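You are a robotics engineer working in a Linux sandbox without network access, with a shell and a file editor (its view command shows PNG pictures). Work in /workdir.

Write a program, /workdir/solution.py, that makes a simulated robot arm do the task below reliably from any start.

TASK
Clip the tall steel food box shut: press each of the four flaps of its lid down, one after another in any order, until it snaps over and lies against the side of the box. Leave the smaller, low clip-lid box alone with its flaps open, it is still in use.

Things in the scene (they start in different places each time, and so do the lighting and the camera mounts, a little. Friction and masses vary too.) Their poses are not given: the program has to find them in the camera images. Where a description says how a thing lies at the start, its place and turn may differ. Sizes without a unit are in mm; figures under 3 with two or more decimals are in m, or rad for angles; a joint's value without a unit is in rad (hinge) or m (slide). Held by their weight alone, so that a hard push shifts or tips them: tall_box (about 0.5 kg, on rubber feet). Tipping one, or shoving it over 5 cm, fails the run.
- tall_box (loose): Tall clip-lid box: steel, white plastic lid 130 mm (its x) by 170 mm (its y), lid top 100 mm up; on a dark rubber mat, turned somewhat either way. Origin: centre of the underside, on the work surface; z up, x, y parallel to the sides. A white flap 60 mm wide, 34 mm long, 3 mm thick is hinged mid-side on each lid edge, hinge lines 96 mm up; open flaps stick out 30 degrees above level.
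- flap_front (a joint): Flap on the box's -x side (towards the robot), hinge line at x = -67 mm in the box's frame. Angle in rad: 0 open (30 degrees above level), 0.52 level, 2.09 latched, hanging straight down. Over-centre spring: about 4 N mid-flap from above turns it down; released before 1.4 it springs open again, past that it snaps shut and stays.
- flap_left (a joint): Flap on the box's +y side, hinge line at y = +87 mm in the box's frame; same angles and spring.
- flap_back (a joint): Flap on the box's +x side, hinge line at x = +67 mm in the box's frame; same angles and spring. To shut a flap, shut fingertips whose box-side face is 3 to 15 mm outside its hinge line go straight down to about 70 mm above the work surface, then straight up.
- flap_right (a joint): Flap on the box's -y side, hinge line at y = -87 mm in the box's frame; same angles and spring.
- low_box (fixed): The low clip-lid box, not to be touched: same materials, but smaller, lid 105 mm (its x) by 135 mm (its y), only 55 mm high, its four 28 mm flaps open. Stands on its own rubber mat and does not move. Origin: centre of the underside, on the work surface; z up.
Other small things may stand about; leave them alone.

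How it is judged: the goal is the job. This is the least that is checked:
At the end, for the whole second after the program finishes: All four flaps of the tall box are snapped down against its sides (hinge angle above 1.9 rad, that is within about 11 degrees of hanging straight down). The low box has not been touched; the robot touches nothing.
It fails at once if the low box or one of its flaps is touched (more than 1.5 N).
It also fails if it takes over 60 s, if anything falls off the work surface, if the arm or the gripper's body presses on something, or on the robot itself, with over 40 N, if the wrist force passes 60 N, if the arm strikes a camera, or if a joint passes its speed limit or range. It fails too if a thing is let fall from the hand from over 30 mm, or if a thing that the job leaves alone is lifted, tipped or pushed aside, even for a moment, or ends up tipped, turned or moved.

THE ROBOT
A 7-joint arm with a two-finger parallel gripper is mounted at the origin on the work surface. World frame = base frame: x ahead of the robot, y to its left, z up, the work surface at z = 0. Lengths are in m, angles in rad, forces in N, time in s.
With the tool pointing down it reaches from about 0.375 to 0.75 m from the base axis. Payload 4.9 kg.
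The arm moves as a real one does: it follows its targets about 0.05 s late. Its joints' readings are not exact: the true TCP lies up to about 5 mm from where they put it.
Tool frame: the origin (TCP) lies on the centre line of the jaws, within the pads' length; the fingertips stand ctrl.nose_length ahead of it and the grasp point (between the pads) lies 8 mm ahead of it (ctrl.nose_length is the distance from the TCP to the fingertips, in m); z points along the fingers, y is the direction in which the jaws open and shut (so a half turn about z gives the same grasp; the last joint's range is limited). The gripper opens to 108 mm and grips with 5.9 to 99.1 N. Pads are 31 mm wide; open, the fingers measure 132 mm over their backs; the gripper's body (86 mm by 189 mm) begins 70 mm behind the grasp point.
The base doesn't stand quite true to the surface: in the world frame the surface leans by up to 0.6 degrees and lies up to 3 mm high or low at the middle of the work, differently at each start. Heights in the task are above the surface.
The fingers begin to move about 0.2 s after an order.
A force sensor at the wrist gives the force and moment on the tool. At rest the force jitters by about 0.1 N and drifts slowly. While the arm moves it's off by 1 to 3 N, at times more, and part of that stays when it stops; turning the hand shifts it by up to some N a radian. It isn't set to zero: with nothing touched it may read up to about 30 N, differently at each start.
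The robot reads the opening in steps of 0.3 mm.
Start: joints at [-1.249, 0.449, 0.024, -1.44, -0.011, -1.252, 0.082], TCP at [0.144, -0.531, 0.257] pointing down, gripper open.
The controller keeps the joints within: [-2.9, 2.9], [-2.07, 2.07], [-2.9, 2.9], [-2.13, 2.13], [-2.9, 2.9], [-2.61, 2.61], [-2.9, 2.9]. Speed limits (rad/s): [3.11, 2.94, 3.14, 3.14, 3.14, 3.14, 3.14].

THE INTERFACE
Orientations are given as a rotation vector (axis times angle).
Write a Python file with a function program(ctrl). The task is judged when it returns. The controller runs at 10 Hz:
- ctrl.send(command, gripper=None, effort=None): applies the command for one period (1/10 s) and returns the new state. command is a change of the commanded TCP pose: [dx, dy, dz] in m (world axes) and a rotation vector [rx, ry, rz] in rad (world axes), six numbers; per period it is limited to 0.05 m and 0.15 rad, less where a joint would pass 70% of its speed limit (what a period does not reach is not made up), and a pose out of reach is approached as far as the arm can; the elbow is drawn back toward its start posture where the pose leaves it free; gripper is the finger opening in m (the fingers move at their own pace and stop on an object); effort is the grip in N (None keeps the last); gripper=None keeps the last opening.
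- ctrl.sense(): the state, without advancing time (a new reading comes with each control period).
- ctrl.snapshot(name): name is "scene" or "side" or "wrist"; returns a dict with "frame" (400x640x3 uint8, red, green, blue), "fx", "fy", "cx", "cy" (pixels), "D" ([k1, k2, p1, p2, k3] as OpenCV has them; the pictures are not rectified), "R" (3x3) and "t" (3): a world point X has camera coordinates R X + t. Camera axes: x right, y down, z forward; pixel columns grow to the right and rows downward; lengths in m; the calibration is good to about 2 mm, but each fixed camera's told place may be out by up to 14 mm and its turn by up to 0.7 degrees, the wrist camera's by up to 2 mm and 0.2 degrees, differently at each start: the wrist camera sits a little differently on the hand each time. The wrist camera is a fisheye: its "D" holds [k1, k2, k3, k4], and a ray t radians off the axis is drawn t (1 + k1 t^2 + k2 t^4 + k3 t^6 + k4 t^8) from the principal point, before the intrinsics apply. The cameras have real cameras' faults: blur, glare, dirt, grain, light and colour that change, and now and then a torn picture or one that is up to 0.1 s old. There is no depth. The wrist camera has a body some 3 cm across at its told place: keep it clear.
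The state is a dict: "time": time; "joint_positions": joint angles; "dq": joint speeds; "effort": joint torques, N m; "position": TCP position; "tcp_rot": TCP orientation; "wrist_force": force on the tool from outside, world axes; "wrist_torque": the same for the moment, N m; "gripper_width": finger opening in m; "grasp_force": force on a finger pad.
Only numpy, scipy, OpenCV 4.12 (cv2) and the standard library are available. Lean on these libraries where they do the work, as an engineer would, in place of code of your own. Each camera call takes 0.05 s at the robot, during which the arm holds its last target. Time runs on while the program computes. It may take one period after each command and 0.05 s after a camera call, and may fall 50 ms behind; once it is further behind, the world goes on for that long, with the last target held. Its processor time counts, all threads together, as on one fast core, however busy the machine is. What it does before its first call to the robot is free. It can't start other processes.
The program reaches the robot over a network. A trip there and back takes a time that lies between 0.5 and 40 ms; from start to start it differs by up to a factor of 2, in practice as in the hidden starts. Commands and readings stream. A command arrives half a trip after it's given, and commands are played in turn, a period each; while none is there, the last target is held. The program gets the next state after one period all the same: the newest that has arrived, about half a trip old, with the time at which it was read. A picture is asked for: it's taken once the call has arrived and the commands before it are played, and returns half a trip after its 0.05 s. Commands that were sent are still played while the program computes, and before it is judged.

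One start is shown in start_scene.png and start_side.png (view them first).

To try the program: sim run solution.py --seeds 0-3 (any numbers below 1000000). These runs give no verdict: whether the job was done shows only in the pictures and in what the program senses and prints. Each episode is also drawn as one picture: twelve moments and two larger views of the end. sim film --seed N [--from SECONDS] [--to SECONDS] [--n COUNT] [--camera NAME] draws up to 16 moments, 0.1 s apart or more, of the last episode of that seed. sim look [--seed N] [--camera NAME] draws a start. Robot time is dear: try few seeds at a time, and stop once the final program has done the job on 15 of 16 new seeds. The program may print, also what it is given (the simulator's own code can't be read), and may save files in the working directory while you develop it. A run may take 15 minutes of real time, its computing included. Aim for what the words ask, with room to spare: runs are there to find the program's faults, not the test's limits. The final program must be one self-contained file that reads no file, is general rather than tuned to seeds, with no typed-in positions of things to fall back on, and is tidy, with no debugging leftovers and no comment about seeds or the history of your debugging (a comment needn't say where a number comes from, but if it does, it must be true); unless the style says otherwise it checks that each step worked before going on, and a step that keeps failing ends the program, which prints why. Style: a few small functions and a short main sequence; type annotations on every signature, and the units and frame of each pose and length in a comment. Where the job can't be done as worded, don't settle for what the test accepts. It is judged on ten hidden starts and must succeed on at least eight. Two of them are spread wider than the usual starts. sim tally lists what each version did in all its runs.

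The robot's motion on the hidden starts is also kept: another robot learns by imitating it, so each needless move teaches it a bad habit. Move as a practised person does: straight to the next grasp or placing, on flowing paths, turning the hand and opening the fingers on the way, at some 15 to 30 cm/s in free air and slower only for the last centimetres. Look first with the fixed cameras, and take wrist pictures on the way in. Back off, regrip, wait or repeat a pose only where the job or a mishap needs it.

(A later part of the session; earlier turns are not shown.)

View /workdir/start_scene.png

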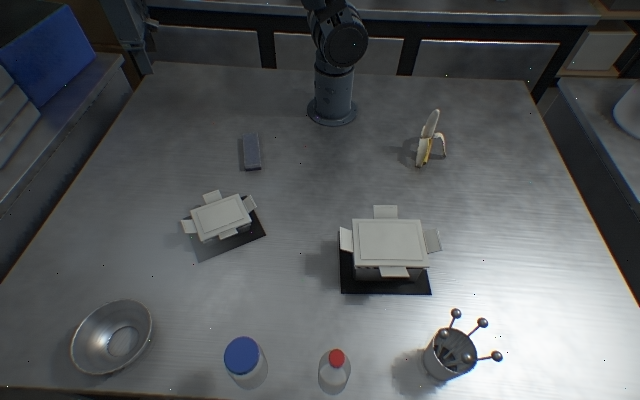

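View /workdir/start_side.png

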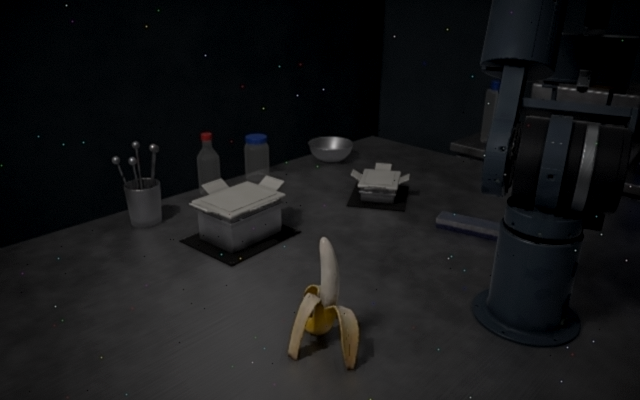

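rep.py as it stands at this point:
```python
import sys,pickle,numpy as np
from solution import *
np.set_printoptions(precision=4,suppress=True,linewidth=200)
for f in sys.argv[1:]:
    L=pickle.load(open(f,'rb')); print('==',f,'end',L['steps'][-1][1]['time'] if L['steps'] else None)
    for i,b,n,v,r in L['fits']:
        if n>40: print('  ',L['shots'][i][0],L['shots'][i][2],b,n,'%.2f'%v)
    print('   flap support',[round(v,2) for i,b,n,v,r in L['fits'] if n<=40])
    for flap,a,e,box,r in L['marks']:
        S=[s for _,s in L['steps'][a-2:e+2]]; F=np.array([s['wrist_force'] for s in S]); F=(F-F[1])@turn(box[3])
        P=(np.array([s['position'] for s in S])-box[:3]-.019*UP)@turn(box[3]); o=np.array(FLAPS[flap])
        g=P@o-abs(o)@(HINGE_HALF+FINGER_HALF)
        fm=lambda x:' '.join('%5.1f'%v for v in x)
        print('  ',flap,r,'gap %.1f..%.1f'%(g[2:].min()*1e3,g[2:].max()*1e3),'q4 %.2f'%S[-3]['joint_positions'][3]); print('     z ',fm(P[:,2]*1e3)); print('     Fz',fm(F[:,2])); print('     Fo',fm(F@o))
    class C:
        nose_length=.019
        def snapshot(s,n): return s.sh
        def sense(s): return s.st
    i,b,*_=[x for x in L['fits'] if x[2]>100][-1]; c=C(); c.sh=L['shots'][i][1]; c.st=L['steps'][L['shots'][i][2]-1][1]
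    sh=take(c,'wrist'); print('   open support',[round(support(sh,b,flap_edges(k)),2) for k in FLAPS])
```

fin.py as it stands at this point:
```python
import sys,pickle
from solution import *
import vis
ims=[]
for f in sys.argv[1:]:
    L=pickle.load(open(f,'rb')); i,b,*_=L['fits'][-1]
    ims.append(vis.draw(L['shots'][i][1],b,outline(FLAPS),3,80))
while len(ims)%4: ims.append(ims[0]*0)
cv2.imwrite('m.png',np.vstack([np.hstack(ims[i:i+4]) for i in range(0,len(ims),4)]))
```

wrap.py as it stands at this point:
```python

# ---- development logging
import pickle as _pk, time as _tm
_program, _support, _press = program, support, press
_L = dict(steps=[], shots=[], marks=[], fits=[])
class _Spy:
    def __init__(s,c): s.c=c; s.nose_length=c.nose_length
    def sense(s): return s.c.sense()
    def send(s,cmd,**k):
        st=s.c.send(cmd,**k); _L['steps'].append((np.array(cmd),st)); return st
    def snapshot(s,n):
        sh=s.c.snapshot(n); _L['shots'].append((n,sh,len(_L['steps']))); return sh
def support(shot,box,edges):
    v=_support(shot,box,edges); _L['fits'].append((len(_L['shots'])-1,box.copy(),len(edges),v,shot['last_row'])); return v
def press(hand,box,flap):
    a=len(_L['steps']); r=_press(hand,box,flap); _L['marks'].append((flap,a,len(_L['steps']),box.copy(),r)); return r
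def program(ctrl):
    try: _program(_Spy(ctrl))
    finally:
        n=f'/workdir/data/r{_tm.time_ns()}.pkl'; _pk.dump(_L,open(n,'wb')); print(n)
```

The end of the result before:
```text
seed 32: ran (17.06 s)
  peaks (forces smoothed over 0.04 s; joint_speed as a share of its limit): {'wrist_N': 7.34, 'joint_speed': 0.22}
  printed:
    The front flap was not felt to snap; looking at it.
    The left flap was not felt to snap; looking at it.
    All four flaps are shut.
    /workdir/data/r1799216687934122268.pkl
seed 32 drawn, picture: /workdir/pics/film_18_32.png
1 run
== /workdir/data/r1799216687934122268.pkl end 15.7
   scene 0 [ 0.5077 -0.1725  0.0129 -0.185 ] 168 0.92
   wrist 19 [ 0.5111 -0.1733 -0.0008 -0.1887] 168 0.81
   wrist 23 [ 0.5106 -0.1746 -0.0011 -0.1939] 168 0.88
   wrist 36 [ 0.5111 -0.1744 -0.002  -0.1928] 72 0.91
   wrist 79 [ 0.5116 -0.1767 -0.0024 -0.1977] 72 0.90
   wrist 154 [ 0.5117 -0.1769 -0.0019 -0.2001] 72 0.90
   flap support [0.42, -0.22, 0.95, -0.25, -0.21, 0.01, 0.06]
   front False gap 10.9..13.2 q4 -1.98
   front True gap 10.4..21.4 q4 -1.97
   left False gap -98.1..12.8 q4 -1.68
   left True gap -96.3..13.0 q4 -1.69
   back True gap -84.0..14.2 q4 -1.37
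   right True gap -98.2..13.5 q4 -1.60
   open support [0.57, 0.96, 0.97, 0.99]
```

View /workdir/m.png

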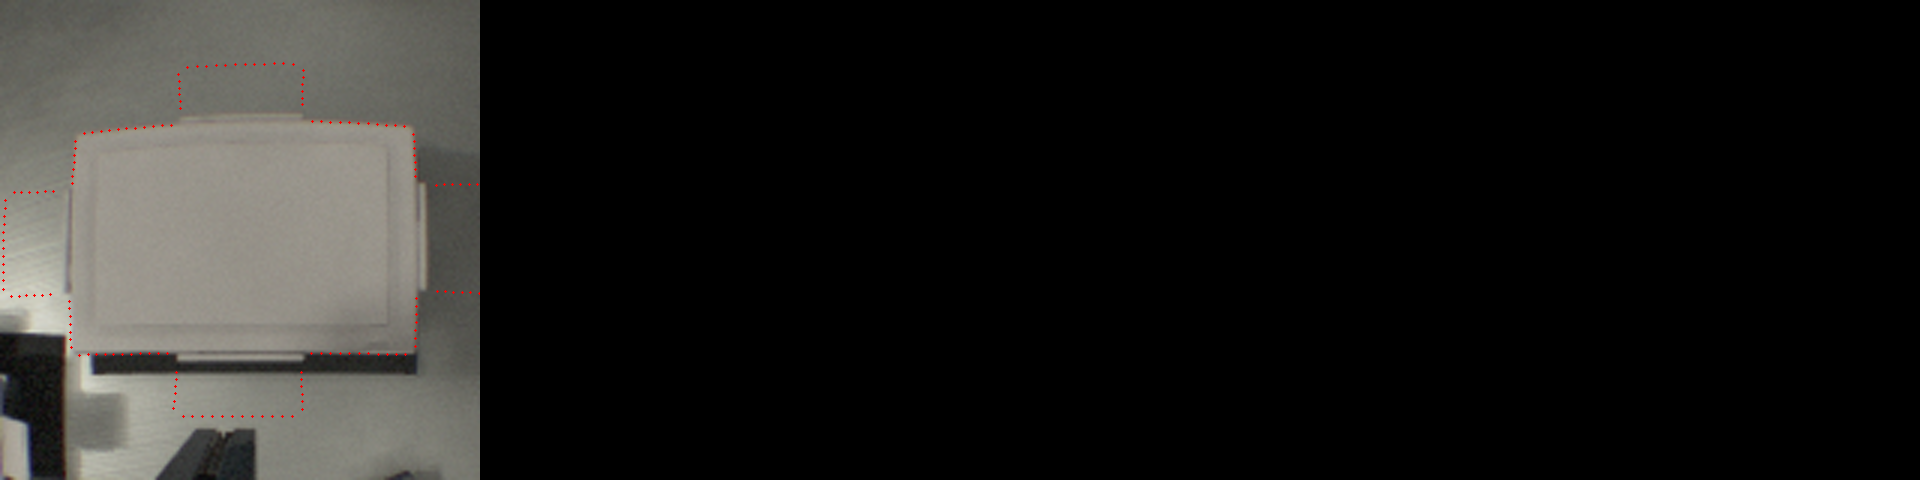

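```bash
cd /workdir; sed -n '1,52p;195,330p' solution.py; awk 'length>120' solution.py; sim run solution.py --seeds 1000-1007 | tee o1.txt
```

```text
"""Clip the tall food box shut by pressing its four flaps down with the shut fingertips.

The scene camera finds the box, the wrist camera refines its pose on the way in, the wrist force
confirms each press, and a wrist picture on withdrawing confirms that no flap still sticks out.

Units are m, rad, s and N unless a comment says otherwise.
  pose:  [x, y, z, yaw] in the world frame, of the box's origin or of the fingertips (tool pointing
         down, yaw being the heading of the tool's x axis)
  path:  rows of fingertip poses
  edges: rows of [point, unit tangent] in the box frame
  shot:  a camera snapshot; positions in it are [column, row] in pixels
"""
from collections.abc import Iterable
from typing import Any

import cv2
import numpy as np
from scipy.interpolate import BPoly, make_interp_spline
from scipy.ndimage import map_coordinates
from scipy.optimize import least_squares
from scipy.spatial.transform import Rotation

Array = np.ndarray
Shot = dict[str, Any]

# The tall box (m, rad, box frame). FLAPS gives each flap's outward direction, in pressing order.
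FLAPS = {"front": (-1, 0, 0), "left": (0, 1, 0), "back": (1, 0, 0), "right": (0, -1, 0)}
UP = np.array([0.0, 0.0, 1.0])
LID_HALF = np.array([0.065, 0.085, 0.0])
HINGE_HALF = np.array([0.067, 0.087, 0.0])
LID_Z, HINGE_Z = 0.099, 0.096
FLAP_HALF_WIDTH, FLAP_LENGTH, FLAP_RISE = 0.030, 0.034, np.radians(30)

# The stroke (m, box frame; the tool's x axis is kept along the box's).
FINGER_HALF = np.array([0.0155, 0.011, 0.0])  # half the section of the shut fingertips
GAP = 0.012  # from the hinge line to the fingertips' box-side face
BOTTOM_Z, CLEAR_Z, ENTRY_Z, HOVER_Z, ARCH_Z = 0.070, 0.105, 0.125, 0.140, 0.165  # fingertip heights
LOOKOUT = np.array([-0.105, 0.0, ARCH_Z])  # fingertip position at which the fingers hide no flap

PERIOD = 0.1  # s
TRAVEL_SPEED, HOP_SPEED, PRESS_SPEED = 0.28, 0.20, 0.08  # m/s
ACCELERATION = 0.6  # m/s^2
NEAR_REACH, WRIST_HEIGHT = 0.41, 0.35  # m: least radius for the wrist; its height above the fingertips
FLAP_FORCE, JAM_FORCE = 2.5, 25.0  # N: least that a flap pushes back with; more than any flap does
FREE_FORCE = 1.8  # N: most that the reading may have risen by once the flap has let go
SCENE_SEEN, WRIST_SEEN = 0.50, 0.33  # least edge support (0 to 1) for the box, by camera
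FLAP_SEEN, FLAP_SUSPECTED = 0.35, 0.20  # edge support that marks a flap open, if felt to snap and if not
TRIES = 3


class Failure(Exception):
    """A step cannot be completed."""
            distances = ((project(shot, to_world(pose, points)) - found) * normals).sum(1)
            return np.r_[weights * distances, (pose[2] - height) / 0.01]  # weak prior on z

        box = least_squares(misfit, box, loss="soft_l1", f_scale=0.5, x_scale=[1, 1, 1, 10], max_nfev=6).x
    return box


def find_box(ctrl: Any) -> Array:
    """Pose of the tall box, searched for all over the arm's reach with the scene camera."""
    edges = outline(FLAPS)
    for _ in range(2 * TRIES):
        shot = take(ctrl, "scene")
        box = search(shot, edges, np.array([0.55, 0.0, 0.0]), (0.22, 0.48), np.radians(np.arange(-90, 90, 5)))
        box = refine(shot, edges, box)
        if support(shot, box, edges) > SCENE_SEEN:
            return box * [1, 1, 0, 1]  # the surface's height is known better than this camera's
    raise Failure("the scene camera does not show the tall box")


def sight(ctrl: Any, box: Array, open_flaps: Iterable[str]) -> tuple[Array | None, Shot]:
    """One wrist picture, and the box pose in it near the given one (None if the box does not show)."""
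    shot, edges = take(ctrl, "wrist"), outline(open_flaps)
    box = refine(shot, edges, search(shot, edges, box[:3], (0.04, 0.04), box[3:]))
    return (box if support(shot, box, edges) > WRIST_SEEN else None), shot


def confirm(ctrl: Any, box: Array, open_flaps: Iterable[str]) -> tuple[Array, Shot]:
    """Box pose once a wrist picture agrees with the estimate before it, and that picture."""
    for _ in range(3 * TRIES):
        seen, shot = sight(ctrl, box, open_flaps)
        if seen is not None:
            if np.all(abs(seen - box) < [0.003, 0.003, 0.005, 0.04]):
                return seen, shot
            box = seen
    raise Failure("the wrist camera does not show the tall box steadily")


# ---------------------------------------------------------------- motion

class Hand:
    """Streams fingertip poses to the controller, with the fingers shut."""

    def __init__(self, ctrl: Any) -> None:
        state = ctrl.sense()
        self.ctrl = ctrl
        self.nose = ctrl.nose_length * UP  # from the TCP to the fingertips (m, tool frame)
        self.tcp = np.array(state["position"])  # as commanded (m, world)
        self.rotation = Rotation.from_rotvec(state["tcp_rot"])  # of the tool, as commanded (world)
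        heading = self.rotation.apply([1.0, 0.0, 0.0])
        self.pose = np.r_[self.tcp + self.rotation.apply(self.nose), np.arctan2(heading[1], heading[0])]

    def force(self) -> float:
        """Upward force on the tool (N, not zeroed)."""
        return float(self.ctrl.sense()["wrist_force"][2])

    def step(self, pose: Array) -> None:
        """Go to pose in one period. Near the base the tool leans, to keep the elbow in range."""
        radius = np.hypot(*pose[:2])
        lean = max(0.0, NEAR_REACH - radius) / WRIST_HEIGHT * np.cross(UP, pose[:3]) / radius
        rotation = Rotation.from_rotvec(lean) * Rotation.from_euler("xz", [np.pi, pose[3]])
        tcp = pose[:3] - rotation.apply(self.nose)
        self.ctrl.send(np.r_[tcp - self.tcp, (rotation * self.rotation.inv()).as_rotvec()], gripper=0.0, effort=20.0)
        self.pose, self.tcp, self.rotation = pose, tcp, rotation

    def follow(self, path: Array) -> None:
        """Play a path, one pose per period."""
        for pose in path:
            self.step(pose)


def bezier(*controls: Array) -> Array:
    """Closely spaced points of the Bezier curve with these control points."""
    return BPoly(np.array(controls)[:, None], [0, 1])(np.linspace(0, 1, 80))


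def pace(path: Array, first: float, top: float, last: float) -> Array:
    """A closely spaced path resampled to one pose per period, for first, top and last speed (m/s)."""
    steps = np.linalg.norm(np.diff(path[:, :3], axis=0), axis=1)
    done = np.cumsum(steps) - steps / 2
    squared = np.minimum(first ** 2 + 2 * ACCELERATION * done, last ** 2 + 2 * ACCELERATION * (steps.sum() - done))
    times = np.r_[0, np.cumsum(steps / np.minimum(np.sqrt(squared), top))]
    ticks = np.linspace(0, times[-1], int(np.ceil(times[-1] / PERIOD)) + 1)
    return make_interp_spline(times, path, k=1)(ticks[1:])


def sweep(start: Array, goal: Array) -> Array:
    """Path that swings round the robot's base at the start's height and curves down onto goal."""
    a, b = (np.r_[np.hypot(*p[:2]), np.arctan2(p[1], p[0]), p[2:]] for p in (start, goal))
    above = np.r_[b[:2], a[2], b[3]]
    radius, bearing, z, yaw = bezier(a, (a + above) / 2, above, above, b).T
    return np.c_[radius * np.cos(bearing), radius * np.sin(bearing), z, yaw]


def arch(start: Array, goal: Array, box: Array) -> Array:
    """Path straight up to above the lid, over the box and down onto goal."""
    clear, rise, fall = start.copy(), start.copy(), goal.copy()
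    clear[2] = max(start[2] + 0.001, box[2] + CLEAR_Z)
    rise[2] = fall[2] = box[2] + ARCH_Z
    return np.vstack([bezier(start, clear)[:-1], bezier(clear, rise, fall, goal)])


# ---------------------------------------------------------------- the job

def approach(hand: Hand, box: Array) -> Array:
    """Travel to above the front flap, steering by wrist pictures; returns the refined box pose."""
    goal = over_flap(box, "front", HOVER_Z)
    path = pace(sweep(hand.pose, goal), 0.0, TRAVEL_SPEED, PRESS_SPEED)
    far, near = path[:-4], path[-4:]
    hand.follow(far)
    seen, _ = sight(hand.ctrl, box, FLAPS)
    box = box if seen is None else seen
    hand.follow(near + np.outer([0.2, 0.55, 0.85, 1.0], over_flap(box, "front", HOVER_Z) - goal))
    return confirm(hand.ctrl, box, FLAPS)[0]


def press(hand: Hand, box: Array, flap: str) -> bool:
    """Hop over to a flap and stroke down; True if it was felt to push back and then snap away."""
    entry, bottom = over_flap(box, flap, ENTRY_Z), over_flap(box, flap, BOTTOM_Z)
    if np.linalg.norm((entry - hand.pose)[:2]) > 0.05:
        hand.follow(pace(arch(hand.pose, entry, box), 0.0, HOP_SPEED, PRESS_SPEED))
    free = peak = hand.force()
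    for pose in pace(bezier(hand.pose, entry, entry, entry, bottom), PRESS_SPEED, PRESS_SPEED, 0.0):
        hand.step(pose)
        peak = max(peak, hand.force())
        if peak - free > JAM_FORCE:
            return False
    return peak - hand.force() > FLAP_FORCE and hand.force() - free < FREE_FORCE


def inspect(hand: Hand, box: Array, felt: dict[str, bool]) -> tuple[Array, list[str]]:
    """Withdraw to where the wrist camera sees the whole lid; returns the box pose and open flaps.

    felt says, for each flap pressed so far, whether it was felt to snap.
    """
    hand.follow(pace(arch(hand.pose, np.r_[to_world(box, LOOKOUT), box[3]], box), 0.0, HOP_SPEED, 0.0))
    box, shot = confirm(hand.ctrl, box, [])
seed 1000: ran (13.37 s, 0.07 s of it while the program computed)
  peaks (forces smoothed over 0.04 s; joint_speed as a share of its limit): {'wrist_N': 6.57, 'joint_speed': 0.19}
  printed:
    The front flap was not felt to snap; looking at it.
    All four flaps are shut.
seed 1001: ran (14.37 s, 0.07 s of it while the program computed)
  peaks (forces smoothed over 0.04 s; joint_speed as a share of its limit): {'wrist_N': 8.22, 'joint_speed': 0.21}
  printed:
    The front flap was not felt to snap; looking at it.
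    All four flaps are shut.
seed 1002: ran (12.32 s, 0.07 s of it while the program computed)
  peaks (forces smoothed over 0.04 s; joint_speed as a share of its limit): {'wrist_N': 7.52, 'joint_speed': 0.2}
  printed:
    All four flaps are shut.
seed 1003: ran (21.29 s, 0.07 s of it while the program computed)
  peaks (forces smoothed over 0.04 s; joint_speed as a share of its limit): {'wrist_N': 8.04, 'joint_speed': 0.19}
  printed:
    The front flap was not felt to snap; looking at it.
    The right flap was not felt to snap; looking at it.
    The right flap was not felt to snap; looking at it.
    Stopped: the right flap still looks open after 3 presses.
seed 1004: ran (14.28 s, 0.09 s of it while the program computed)
  peaks (forces smoothed over 0.04 s; joint_speed as a share of its limit): {'wrist_N': 8.81, 'joint_speed': 0.17}
  printed:
    The front flap was not felt to snap; looking at it.
    All four flaps are shut.
seed 1005: ran (14.18 s, 0.09 s of it while the program computed)
  peaks (forces smoothed over 0.04 s; joint_speed as a share of its limit): {'wrist_N': 7.37, 'joint_speed': 0.19}
  printed:
    All four flaps are shut.
seed 1006: ran (13.27 s, 0.07 s of it while the program computed)
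  peaks (forces smoothed over 0.04 s; joint_speed as a share of its limit): {'wrist_N': 8.34, 'joint_speed': 0.21}
  printed:
    The front flap was not felt to snap; looking at it.
    All four flaps are shut.
seed 1007: ran (12.64 s, 0.08 s of it while the program computed)
  peaks (forces smoothed over 0.04 s; joint_speed as a share of its limit): {'wrist_N': 6.96, 'joint_speed': 0.21}
  printed:
    All four flaps are shut.
seed 1000 drawn, picture: /workdir/pics/film_26_1000.png
seed 1001 drawn, picture: /workdir/pics/film_26_1001.png
seed 1002 drawn, picture: /workdir/pics/film_26_1002.png
seed 1003 drawn, picture: /workdir/pics/film_26_1003.png
seed 1004 drawn, picture: /workdir/pics/film_26_1004.png
seed 1005 drawn, picture: /workdir/pics/film_26_1005.png
seed 1006 drawn, picture: /workdir/pics/film_26_1006.png
seed 1007 drawn, picture: /workdir/pics/film_26_1007.png
8 run
```

```bash
cd /workdir; sed -i "s/def sense(s): return s.c.sense()/def sense(s):\n        st=s.c.sense(); _L.setdefault('sense',[]).append((len(_L['steps']),st)); return st/" wrap.py; cat solution.py wrap.py > dev.py; sim run dev.py --seeds 1003,1001 | tee out.txt; F=$(grep -o '/workdir/data/r.*pkl' out.txt); python3 rep.py $F | cut -c1-190; python3 fin.py $F; python3 - $F <<'E'
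import sys,pickle
for f in sys.argv[1:]:
    L=pickle.load(open(f,'rb')); a=L['marks'][0][1]
    print([(n,round(s['time'],2),round(s['wrist_force'][2],1)) for n,s in L['sense'] if a-5<=n<=a+3],[round(s['wrist_force'][2],1) for _,s in L['steps'][a-8:a+10]])
E
```

View /workdir/m.png

View /workdir/pics/film_26_1003.png

```text
seed 1003: ran (21.29 s, 0.07 s of it while the program computed)
  peaks (forces smoothed over 0.04 s; joint_speed as a share of its limit): {'wrist_N': 8.04, 'joint_speed': 0.19}
  printed:
    The front flap was not felt to snap; looking at it.
    The right flap was not felt to snap; looking at it.
    The right flap was not felt to snap; looking at it.
    Stopped: the right flap still looks open after 3 presses.
    /workdir/data/r1799216831098017403.pkl
seed 1001: ran (14.37 s, 0.07 s of it while the program computed)
  peaks (forces smoothed over 0.04 s; joint_speed as a share of its limit): {'wrist_N': 8.22, 'joint_speed': 0.21}
  printed:
    The front flap was not felt to snap; looking at it.
    All four flaps are shut.
    /workdir/data/r1799216830676912263.pkl
seed 1001 drawn, picture: /workdir/pics/film_28_1001.png
seed 1003 drawn, picture: /workdir/pics/film_28_1003.png
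2 run
== /workdir/data/r1799216831098017403.pkl end 19.9333
   scene 0 [ 0.5608  0.1626  0.0077 -0.1591] 168 0.94
   wrist 32 [ 0.5641  0.1555 -0.005  -0.156 ] 168 0.80
   wrist 36 [ 0.5641  0.1549 -0.0036 -0.1606] 168 0.84
   wrist 54 [ 0.5659  0.1549 -0.0047 -0.1628] 72 0.84
   wrist 129 [ 0.5659  0.1542 -0.0048 -0.1656] 72 0.83
   wrist 162 [ 0.5661  0.1541 -0.0052 -0.1676] 72 0.83
   wrist 195 [ 0.5659  0.1541 -0.005  -0.1667] 72 0.84
   flap support [-0.16, -0.16, 0.0, -0.01, 0.56, -0.13, 0.0, 0.01, 0.49, -0.16, -0.0, 0.01, 0.55]
   front False gap 10.9..13.2 q4 -1.85
     z  161.2 144.6 135.5 128.7 119.6 111.0 102.9  95.1  87.4  79.0  71.8  69.4  74.7
     Fz   0.1   0.0   2.3   2.1   1.3   5.9   4.3   7.2   3.9   2.1   1.4   1.0   0.7
     Fo  -0.0   0.0  -0.7  -0.5  -0.0   5.0   2.3   0.8  -0.7  -0.0  -0.3  -0.1   0.4
   left True gap -98.0..13.3 q4 -1.37
     z  163.2 166.9 166.7 167.1 166.5 165.1 163.1 160.5 157.6 153.7 148.1 139.3 128.0 119.6 115.0 109.1 100.9  93.3  85.5  77.8  71.5  69.6  75.4
     Fz  -0.1   0.0  -0.8   0.0  -0.4  -0.2  -0.4  -0.4  -0.7  -0.7  -0.7  -0.3  -0.5  -1.1   4.3   2.7   3.0   3.9   0.1   0.0  -1.2  -1.1  -1.6
     Fo  -0.1   0.0  -0.2  -0.6  -0.2  -0.8   0.4  -0.4  -0.5  -0.9   0.4   0.2   0.6   0.2   4.9   3.0   2.0  -1.5   0.2  -0.3  -0.8   0.4   0.0
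   back True gap -83.7..13.5 q4 -1.23
     z   77.8  71.5  69.6  75.4  88.9 107.5 126.9 140.9 148.5 152.3 153.4 152.2 148.3 140.4 129.4 120.1 114.4 108.5 100.6  93.2  85.2  77.5  71.3  69.5  75.3
     Fz   1.2   0.0   0.1  -0.4  -0.0   0.1   1.3   1.1   1.4   0.3   0.6   0.9   1.9   1.1   0.9  -0.1   4.4   4.3   3.1   7.8   0.7   0.5   0.0  -0.4  -0.6
     Fo  -1.3   0.0  -0.6  -0.3  -0.2  -0.8  -2.0  -1.8  -1.7  -0.3  -0.6  -0.8  -0.2   0.5   0.2  -0.3   2.9   3.2   2.2  -2.1  -0.3  -0.5  -0.3  -0.5  -0.5
   right True gap -97.8..12.8 q4 -1.66
     z   77.5  71.3  69.5  75.3  88.9 107.2 125.7 139.5 148.2 153.0 154.8 154.0 150.4 143.4 133.7 124.0 115.2 107.4  99.9  92.9  85.4  77.7  71.5  69.7  75.5
     Fz   0.5   0.0  -0.4  -0.6  -0.6   0.3   1.9   0.4   1.6   0.7   0.4   0.2   1.6   1.0   1.2   1.0   6.3   3.3  12.1   6.9   1.0   0.4   0.2  -0.4  -0.8
     Fo  -0.3   0.0  -0.6  -0.4  -0.7  -0.6  -1.5  -0.2  -1.4  -0.5  -0.9  -0.5  -0.9   0.2   0.1  -1.1   5.1   1.9   4.8  -2.2  -1.3  -0.6  -0.3  -1.2  -0.6
   right False gap -97.9..13.5 q4 -1.65
     z  165.8 165.6 165.5 166.2 165.7 164.6 162.9 160.8 158.0 154.2 148.7 140.2 129.5 120.6 114.3 107.6 100.2  92.6  85.2  78.0  71.7  69.8  75.6
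     Fz  -0.1   0.0  -0.6  -0.3  -0.7  -0.2  -0.5   0.4  -0.3  -0.6  -0.8   0.4   0.0  -1.1   0.4  -0.0   0.2   0.1  -0.2   0.2  -0.5  -1.0  -1.4
     Fo   0.8   0.0   0.4   0.4   0.3   0.7   0.8   0.2   0.6   0.1   0.4   1.0   1.9   1.3   0.6   1.3   1.0   0.6   0.4   0.9   1.0   1.0   1.2
   right False gap -97.8..13.5 q4 -1.65
     z  166.3 166.0 165.8 166.4 165.9 164.7 163.0 160.8 158.0 154.3 148.7 140.2 129.6 120.7 114.3 107.6 100.2  92.6  85.3  78.0  71.7  69.9  75.6
     Fz  -0.2   0.0  -0.1  -0.1  -0.3   0.5  -0.9   0.8  -0.2   1.0   1.5   0.7   0.1  -0.3   0.1   0.3   0.0   0.1   0.4  -0.2  -0.4  -0.7  -0.7
     Fo  -0.1   0.0   0.4  -0.2   0.1  -0.3   0.6   0.5  -0.1   0.0   0.1   0.7   1.5   0.8   0.0   0.2   0.3   0.0   0.0   0.5   0.8   0.0  -0.0
   open support [0.49, 0.95, 0.99, 0.99]
== /workdir/data/r1799216830676912263.pkl end 13.0167
   scene 0 [ 0.5149  0.1025  0.0007 -0.0414] 168 0.93
   wrist 29 [ 0.5169  0.098  -0.0052 -0.0481] 168 0.85
   wrist 33 [ 0.5175  0.0965 -0.0054 -0.0566] 168 0.85
   wrist 52 [ 0.5185  0.0962 -0.0067 -0.0515] 72 0.94
   wrist 127 [ 0.5182  0.095  -0.0057 -0.0555] 72 0.95
   flap support [-0.2, -0.18, -0.01, 0.02, -0.04]
   front False gap 11.1..13.3 q4 -2.04
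     z  162.4 146.3 137.5 131.2 122.9 115.0 107.4 100.2  93.1  85.7  78.1  71.7  69.7  75.0
     Fz   1.1   0.0   1.8   1.5   1.3   8.1   4.1   5.5   6.1   2.8   0.5   1.3   0.5   0.4
     Fo   0.6   0.0  -0.6  -0.6  -0.0   5.8   3.2   3.0  -1.0  -1.2  -0.8   0.1  -0.1  -0.5
   left True gap -96.8..12.8 q4 -1.63
     z  163.3 167.1 166.9 167.1 166.4 165.0 163.0 160.5 157.6 153.7 148.1 139.4 128.4 120.0 114.9 108.6 100.7  93.3  85.6  78.0  71.7  69.8  75.8
     Fz  -0.2   0.0  -0.4  -0.4  -0.3   0.1  -0.4   0.0  -0.9  -0.3   0.2  -0.1  -1.1  -1.0   4.6   2.6  10.7   4.9  -0.3  -0.9  -1.3  -1.5  -1.5
     Fo   0.1   0.0   0.4  -0.5  -0.9  -0.6   0.1   0.6  -0.1   0.3  -0.2  -0.2   0.3   0.3   6.0   3.8   4.3  -0.0   0.6   0.1  -0.3   0.2  -0.0
   back True gap -83.8..13.9 q4 -1.43
     z   78.0  71.7  69.8  75.8  89.2 107.4 126.8 141.0 149.2 153.7 155.3 154.4 150.7 142.3 130.3 120.6 114.7 108.9 100.9  93.4  85.4  77.7  71.5  69.7  75.6
     Fz   0.4   0.0  -0.2  -0.2  -0.1   0.4   1.1   1.7   1.3   0.6   1.0   1.2   1.1   1.2  -0.3   0.4   5.4   4.5   3.3   9.3   1.2   0.8   0.8   0.3  -1.0
     Fo  -0.5   0.0  -0.2  -0.7  -0.5  -0.8  -1.3   0.2   0.5  -0.2   0.4  -0.6  -0.3  -0.4   0.3  -0.0   3.2   4.2   2.1  -3.1  -0.1  -0.1  -0.2  -0.3  -1.0
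   right True gap -97.7..12.8 q4 -1.77
     z   77.7  71.5  69.7  75.6  89.1 107.3 125.9 139.8 148.3 152.9 154.6 153.9 150.3 143.1 133.4 123.6 115.1 107.6 100.1  92.9  85.4  77.9  71.6  69.8  75.8
     Fz  -0.0   0.0  -0.5  -1.8  -1.1  -0.9   0.5   0.7   0.7   0.4  -0.4   0.2   0.1   0.3  -0.3  -0.5   5.7   3.2   8.3   4.2   1.8   0.3   0.0  -1.2  -1.5
     Fo  -1.4   0.0  -0.6  -0.8  -0.4  -1.1  -2.5  -1.3  -0.8   0.1  -1.0  -0.6  -1.5   0.1   0.4  -0.2   5.4   2.4   4.3  -2.5  -0.1  -0.4  -0.5  -0.5  -0.5
   open support [0.33, 0.98, 0.94, 0.9]
[(32, 3.38, np.float64(7.7)), (36, 3.84, np.float64(8.2)), (36, 3.84, np.float64(8.2)), (37, 3.94, np.float64(11.1)), (38, 4.04, np.float64(11.0)), (39, 4.14, np.float64(10.2))] [np.float64(10.2), np.float64(10.4), np.float64(10.3), np.float64(9.3), np.float64(13.1), np.float64(10.3), np.float64(9.0), np.float64(8.8), np.float64(11.1), np.float64(11.0), np.float64(10.2), np.float64(14.7), np.float64(13.1), np.float64(16.1), np.float64(12.7), np.float64(10.9), np.float64(10.3), np.float64(9.8)]
[(29, 3.1, np.float64(-0.0)), (33, 3.56, np.float64(-1.1)), (33, 3.56, np.float64(-1.1)), (34, 3.66, np.float64(1.9)), (35, 3.76, np.float64(1.6)), (36, 3.86, np.float64(1.3))] [np.float64(1.9), np.float64(1.6), np.float64(1.7), np.float64(1.7), np.float64(4.0), np.float64(1.3), np.float64(1.2), np.float64(0.1), np.float64(1.9), np.float64(1.6), np.float64(1.3), np.float64(8.2), np.float64(4.2), np.float64(5.6), np.float64(6.2), np.float64(2.8), np.float64(0.5), np.float64(1.4)]
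```

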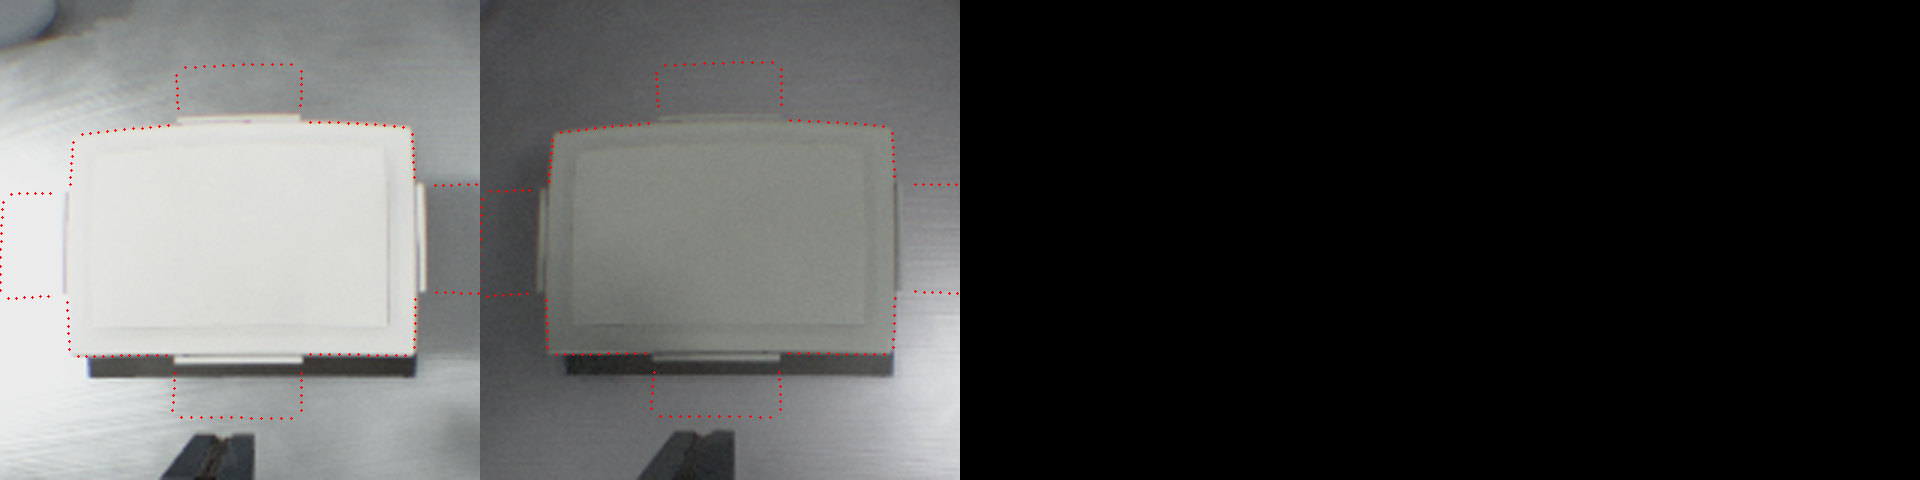

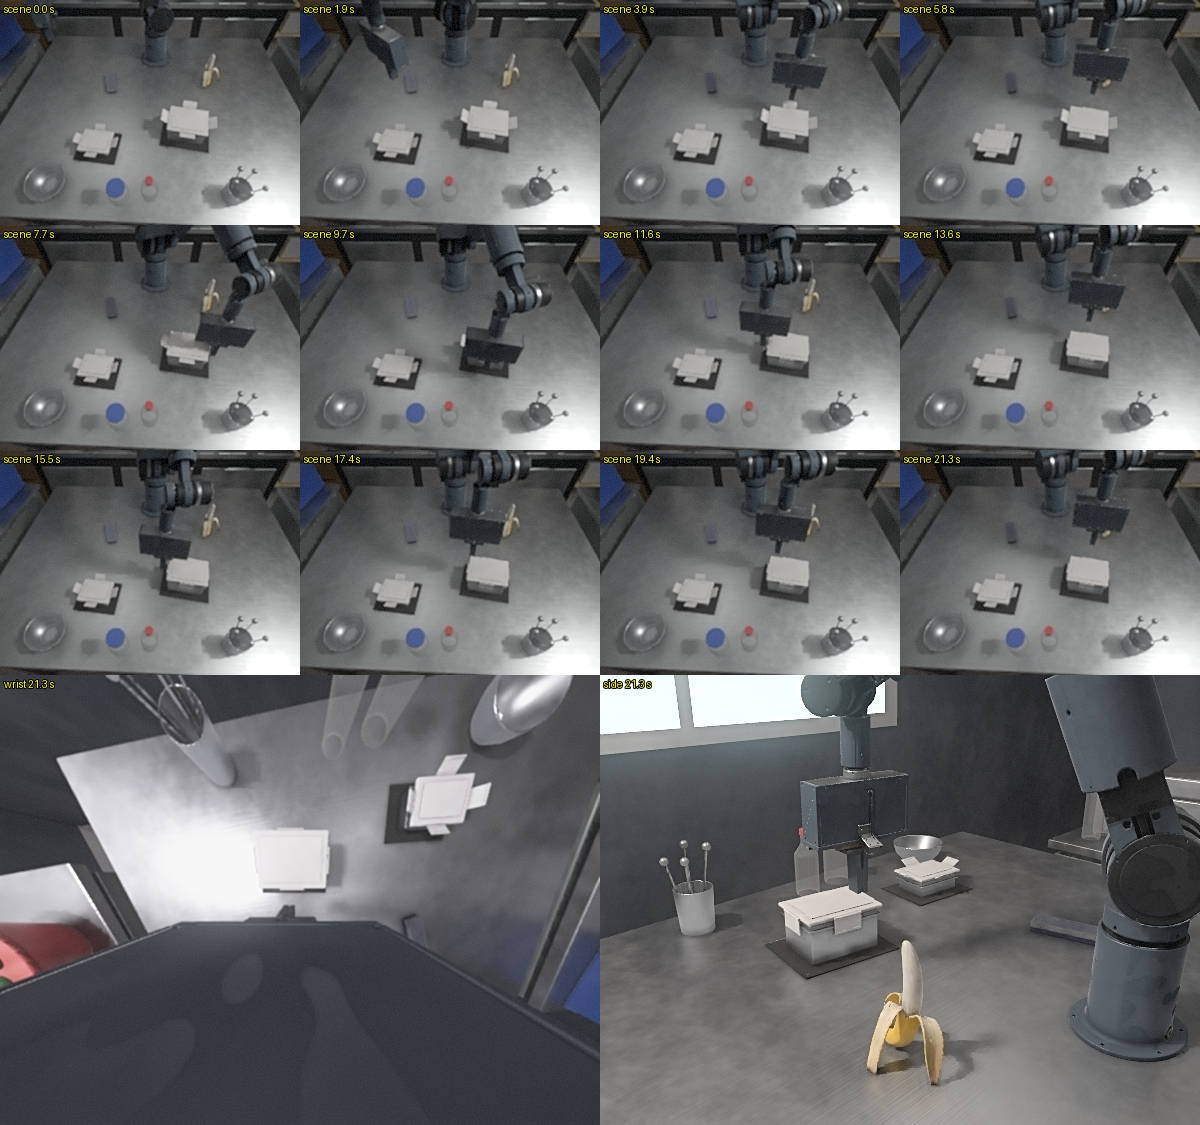

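```bash
cd /workdir; cat > t7.py <<'E'
import pickle,glob
from solution import *
np.set_printoptions(precision=2,suppress=True,linewidth=200)
def prep(L,i,r):
    sh=dict(L['shots'][i][1]); g=cv2.cvtColor(sh['frame'],cv2.COLOR_RGB2GRAY); sh['grey']=cv2.GaussianBlur(cv2.medianBlur(g,3).astype(np.float32),(0,0),.7); sh['last_row']=400; return sh
def con(sh,b,k):
    _,p,n=view(sh,b,flap_edges(k)); return sample(sh['grey'],p+2*n)-sample(sh['grey'],p-2*n)
for f in sorted(glob.glob('data/r*')):
    L=pickle.load(open(f,'rb')); W=[x for x in L['fits'] if x[2]>40 and x[0]>0]; ref=[x for x in W if x[2]>100][-1]
    R={k:con(prep(L,ref[0],0),ref[1],k) for k in FLAPS}; print(f[-12:],'rms',np.array([np.sqrt((R[k]**2).mean()) for k in FLAPS]))
    for x in W:
        if x is ref: continue
        sh=prep(L,x[0],0); print('    ',x[2],np.array([con(sh,x[1],k)@R[k]/(R[k]@R[k]) for k in FLAPS]))
    o=[]
    for flap,a,e,box,r in L['marks']:
        F=[s['wrist_force'][2] for _,s in L['steps'][:e]]; z=[s['position'][2]-.019-box[2] for _,s in L['steps'][:e]]
        n=e-a if e-a<14 else 8
        F=F[e-n-1:e]; free=np.median(F[:3]); o.append('%s %.1f/%.1f'%(flap,max(F)-F[-1],F[-1]-free))
    print('    ',o)
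E
python3 t7.py
```

```text
78968372.pkl rms [37.9  41.95 18.74 61.59]
     168 [1.15 0.75 0.84 0.5 ]
     72 [0.01 0.05 0.14 0.03]
     ['front 7.1/-0.2', 'left 7.8/-0.5', 'back 13.7/-0.3', 'right 11.3/-0.6']
79058427.pkl rms [25.51 29.88 35.58 67.34]
     168 [0.07 1.04 1.37 0.15]
     72 [0.54 0.01 0.01 0.63]
     ['front 5.6/-0.3', 'left 10.8/-0.3', 'back 12.3/-0.3', 'right 8.7/-1.2']
97169232.pkl rms [ 27.04  62.87  48.92 104.47]
     168 [0.63 0.86 0.69 1.  ]
     72 [ 0.24 -0.01  0.02 -0.04]
     ['front 10.3/-1.1', 'left 7.9/-0.1', 'back 8.9/-0.5', 'right 8.3/-1.3']
25701944.pkl rms [83.79 10.3  51.6  50.68]
     168 [0.87 0.61 0.8  0.87]
     72 [-0.01  0.13 -0.    0.01]
     ['front 7.1/-1.1', 'left 5.9/-0.3', 'back 7.5/-0.9', 'right 9.0/-0.8']
48435512.pkl rms [39.61 55.81 46.14 22.32]
     168 [0.62 0.64 1.4  0.63]
     72 [ 0.18  0.01 -0.04  0.36]
     ['front 6.1/-1.1', 'left 6.5/-0.2', 'back 7.2/0.5', 'right 6.6/-0.7']
75286576.pkl rms [25.74 72.35 38.82 27.22]
     168 [0.24 0.61 0.92 0.36]
     72 [ 1.18 -0.01  0.03  0.08]
     ['front 6.3/-0.9', 'left 7.4/-0.2', 'back 14.4/-0.3', 'right 5.4/-0.7']
73897617.pkl rms [75.86 52.86  5.88  9.06]
     168 [0.71 0.83 1.05 1.76]
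     72 [0.04 0.05 0.21 0.13]
     ['front 5.8/-1.1', 'left 8.4/-0.5', 'back 7.4/-0.7', 'right 6.2/-0.1']
48886399.pkl rms [22.72 56.13 32.25 74.34]
     168 [-0.26  0.99  0.84  1.04]
     72 [ 0.44 -0.01  1.02 -0.01]
     72 [ 0.42 -0.    0.   -0.02]
     ['front 5.6/1.4', 'left 7.1/0.2', 'back 2.9/1.3', 'right 7.2/0.1', 'back 7.7/-0.1']
34122268.pkl rms [22.72 56.13 32.25 74.34]
     168 [-0.26  0.99  0.84  1.04]
     72 [-0.16  0.92  1.05  1.02]
     72 [0.01 0.94 1.05 1.  ]
     72 [ 0.    0.02 -0.01 -0.03]
     ['front 5.6/1.4', 'front 5.8/-1.0', 'left 6.3/1.5', 'left 7.1/0.2', 'back 7.2/0.9', 'right 9.0/-1.0']
76912263.pkl rms [10.16 52.01 30.77 42.47]
     168 [1.49 0.76 0.88 0.55]
     72 [-0.01  0.98  1.04  0.82]
     72 [ 0.05 -0.02  0.06  0.07]
     ['front 6.8/-0.2', 'left 12.0/-0.3', 'back 8.5/0.4', 'right 8.3/0.3']
98017403.pkl rms [33.63 31.54 61.39 91.8 ]
     168 [0.36 0.95 0.55 1.13]
     72 [-0.01  0.99  1.01  0.96]
     72 [-0.02 -0.    0.02 -0.13]
     72 [-0.02 -0.    0.01 -0.11]
     72 [-0.03 -0.    0.02 -0.12]
     ['front 5.8/-0.7', 'left 5.5/-0.7', 'back 7.8/-0.8', 'right 11.9/-1.0', 'right 0.9/-0.6', 'right 0.7/-0.4']
```

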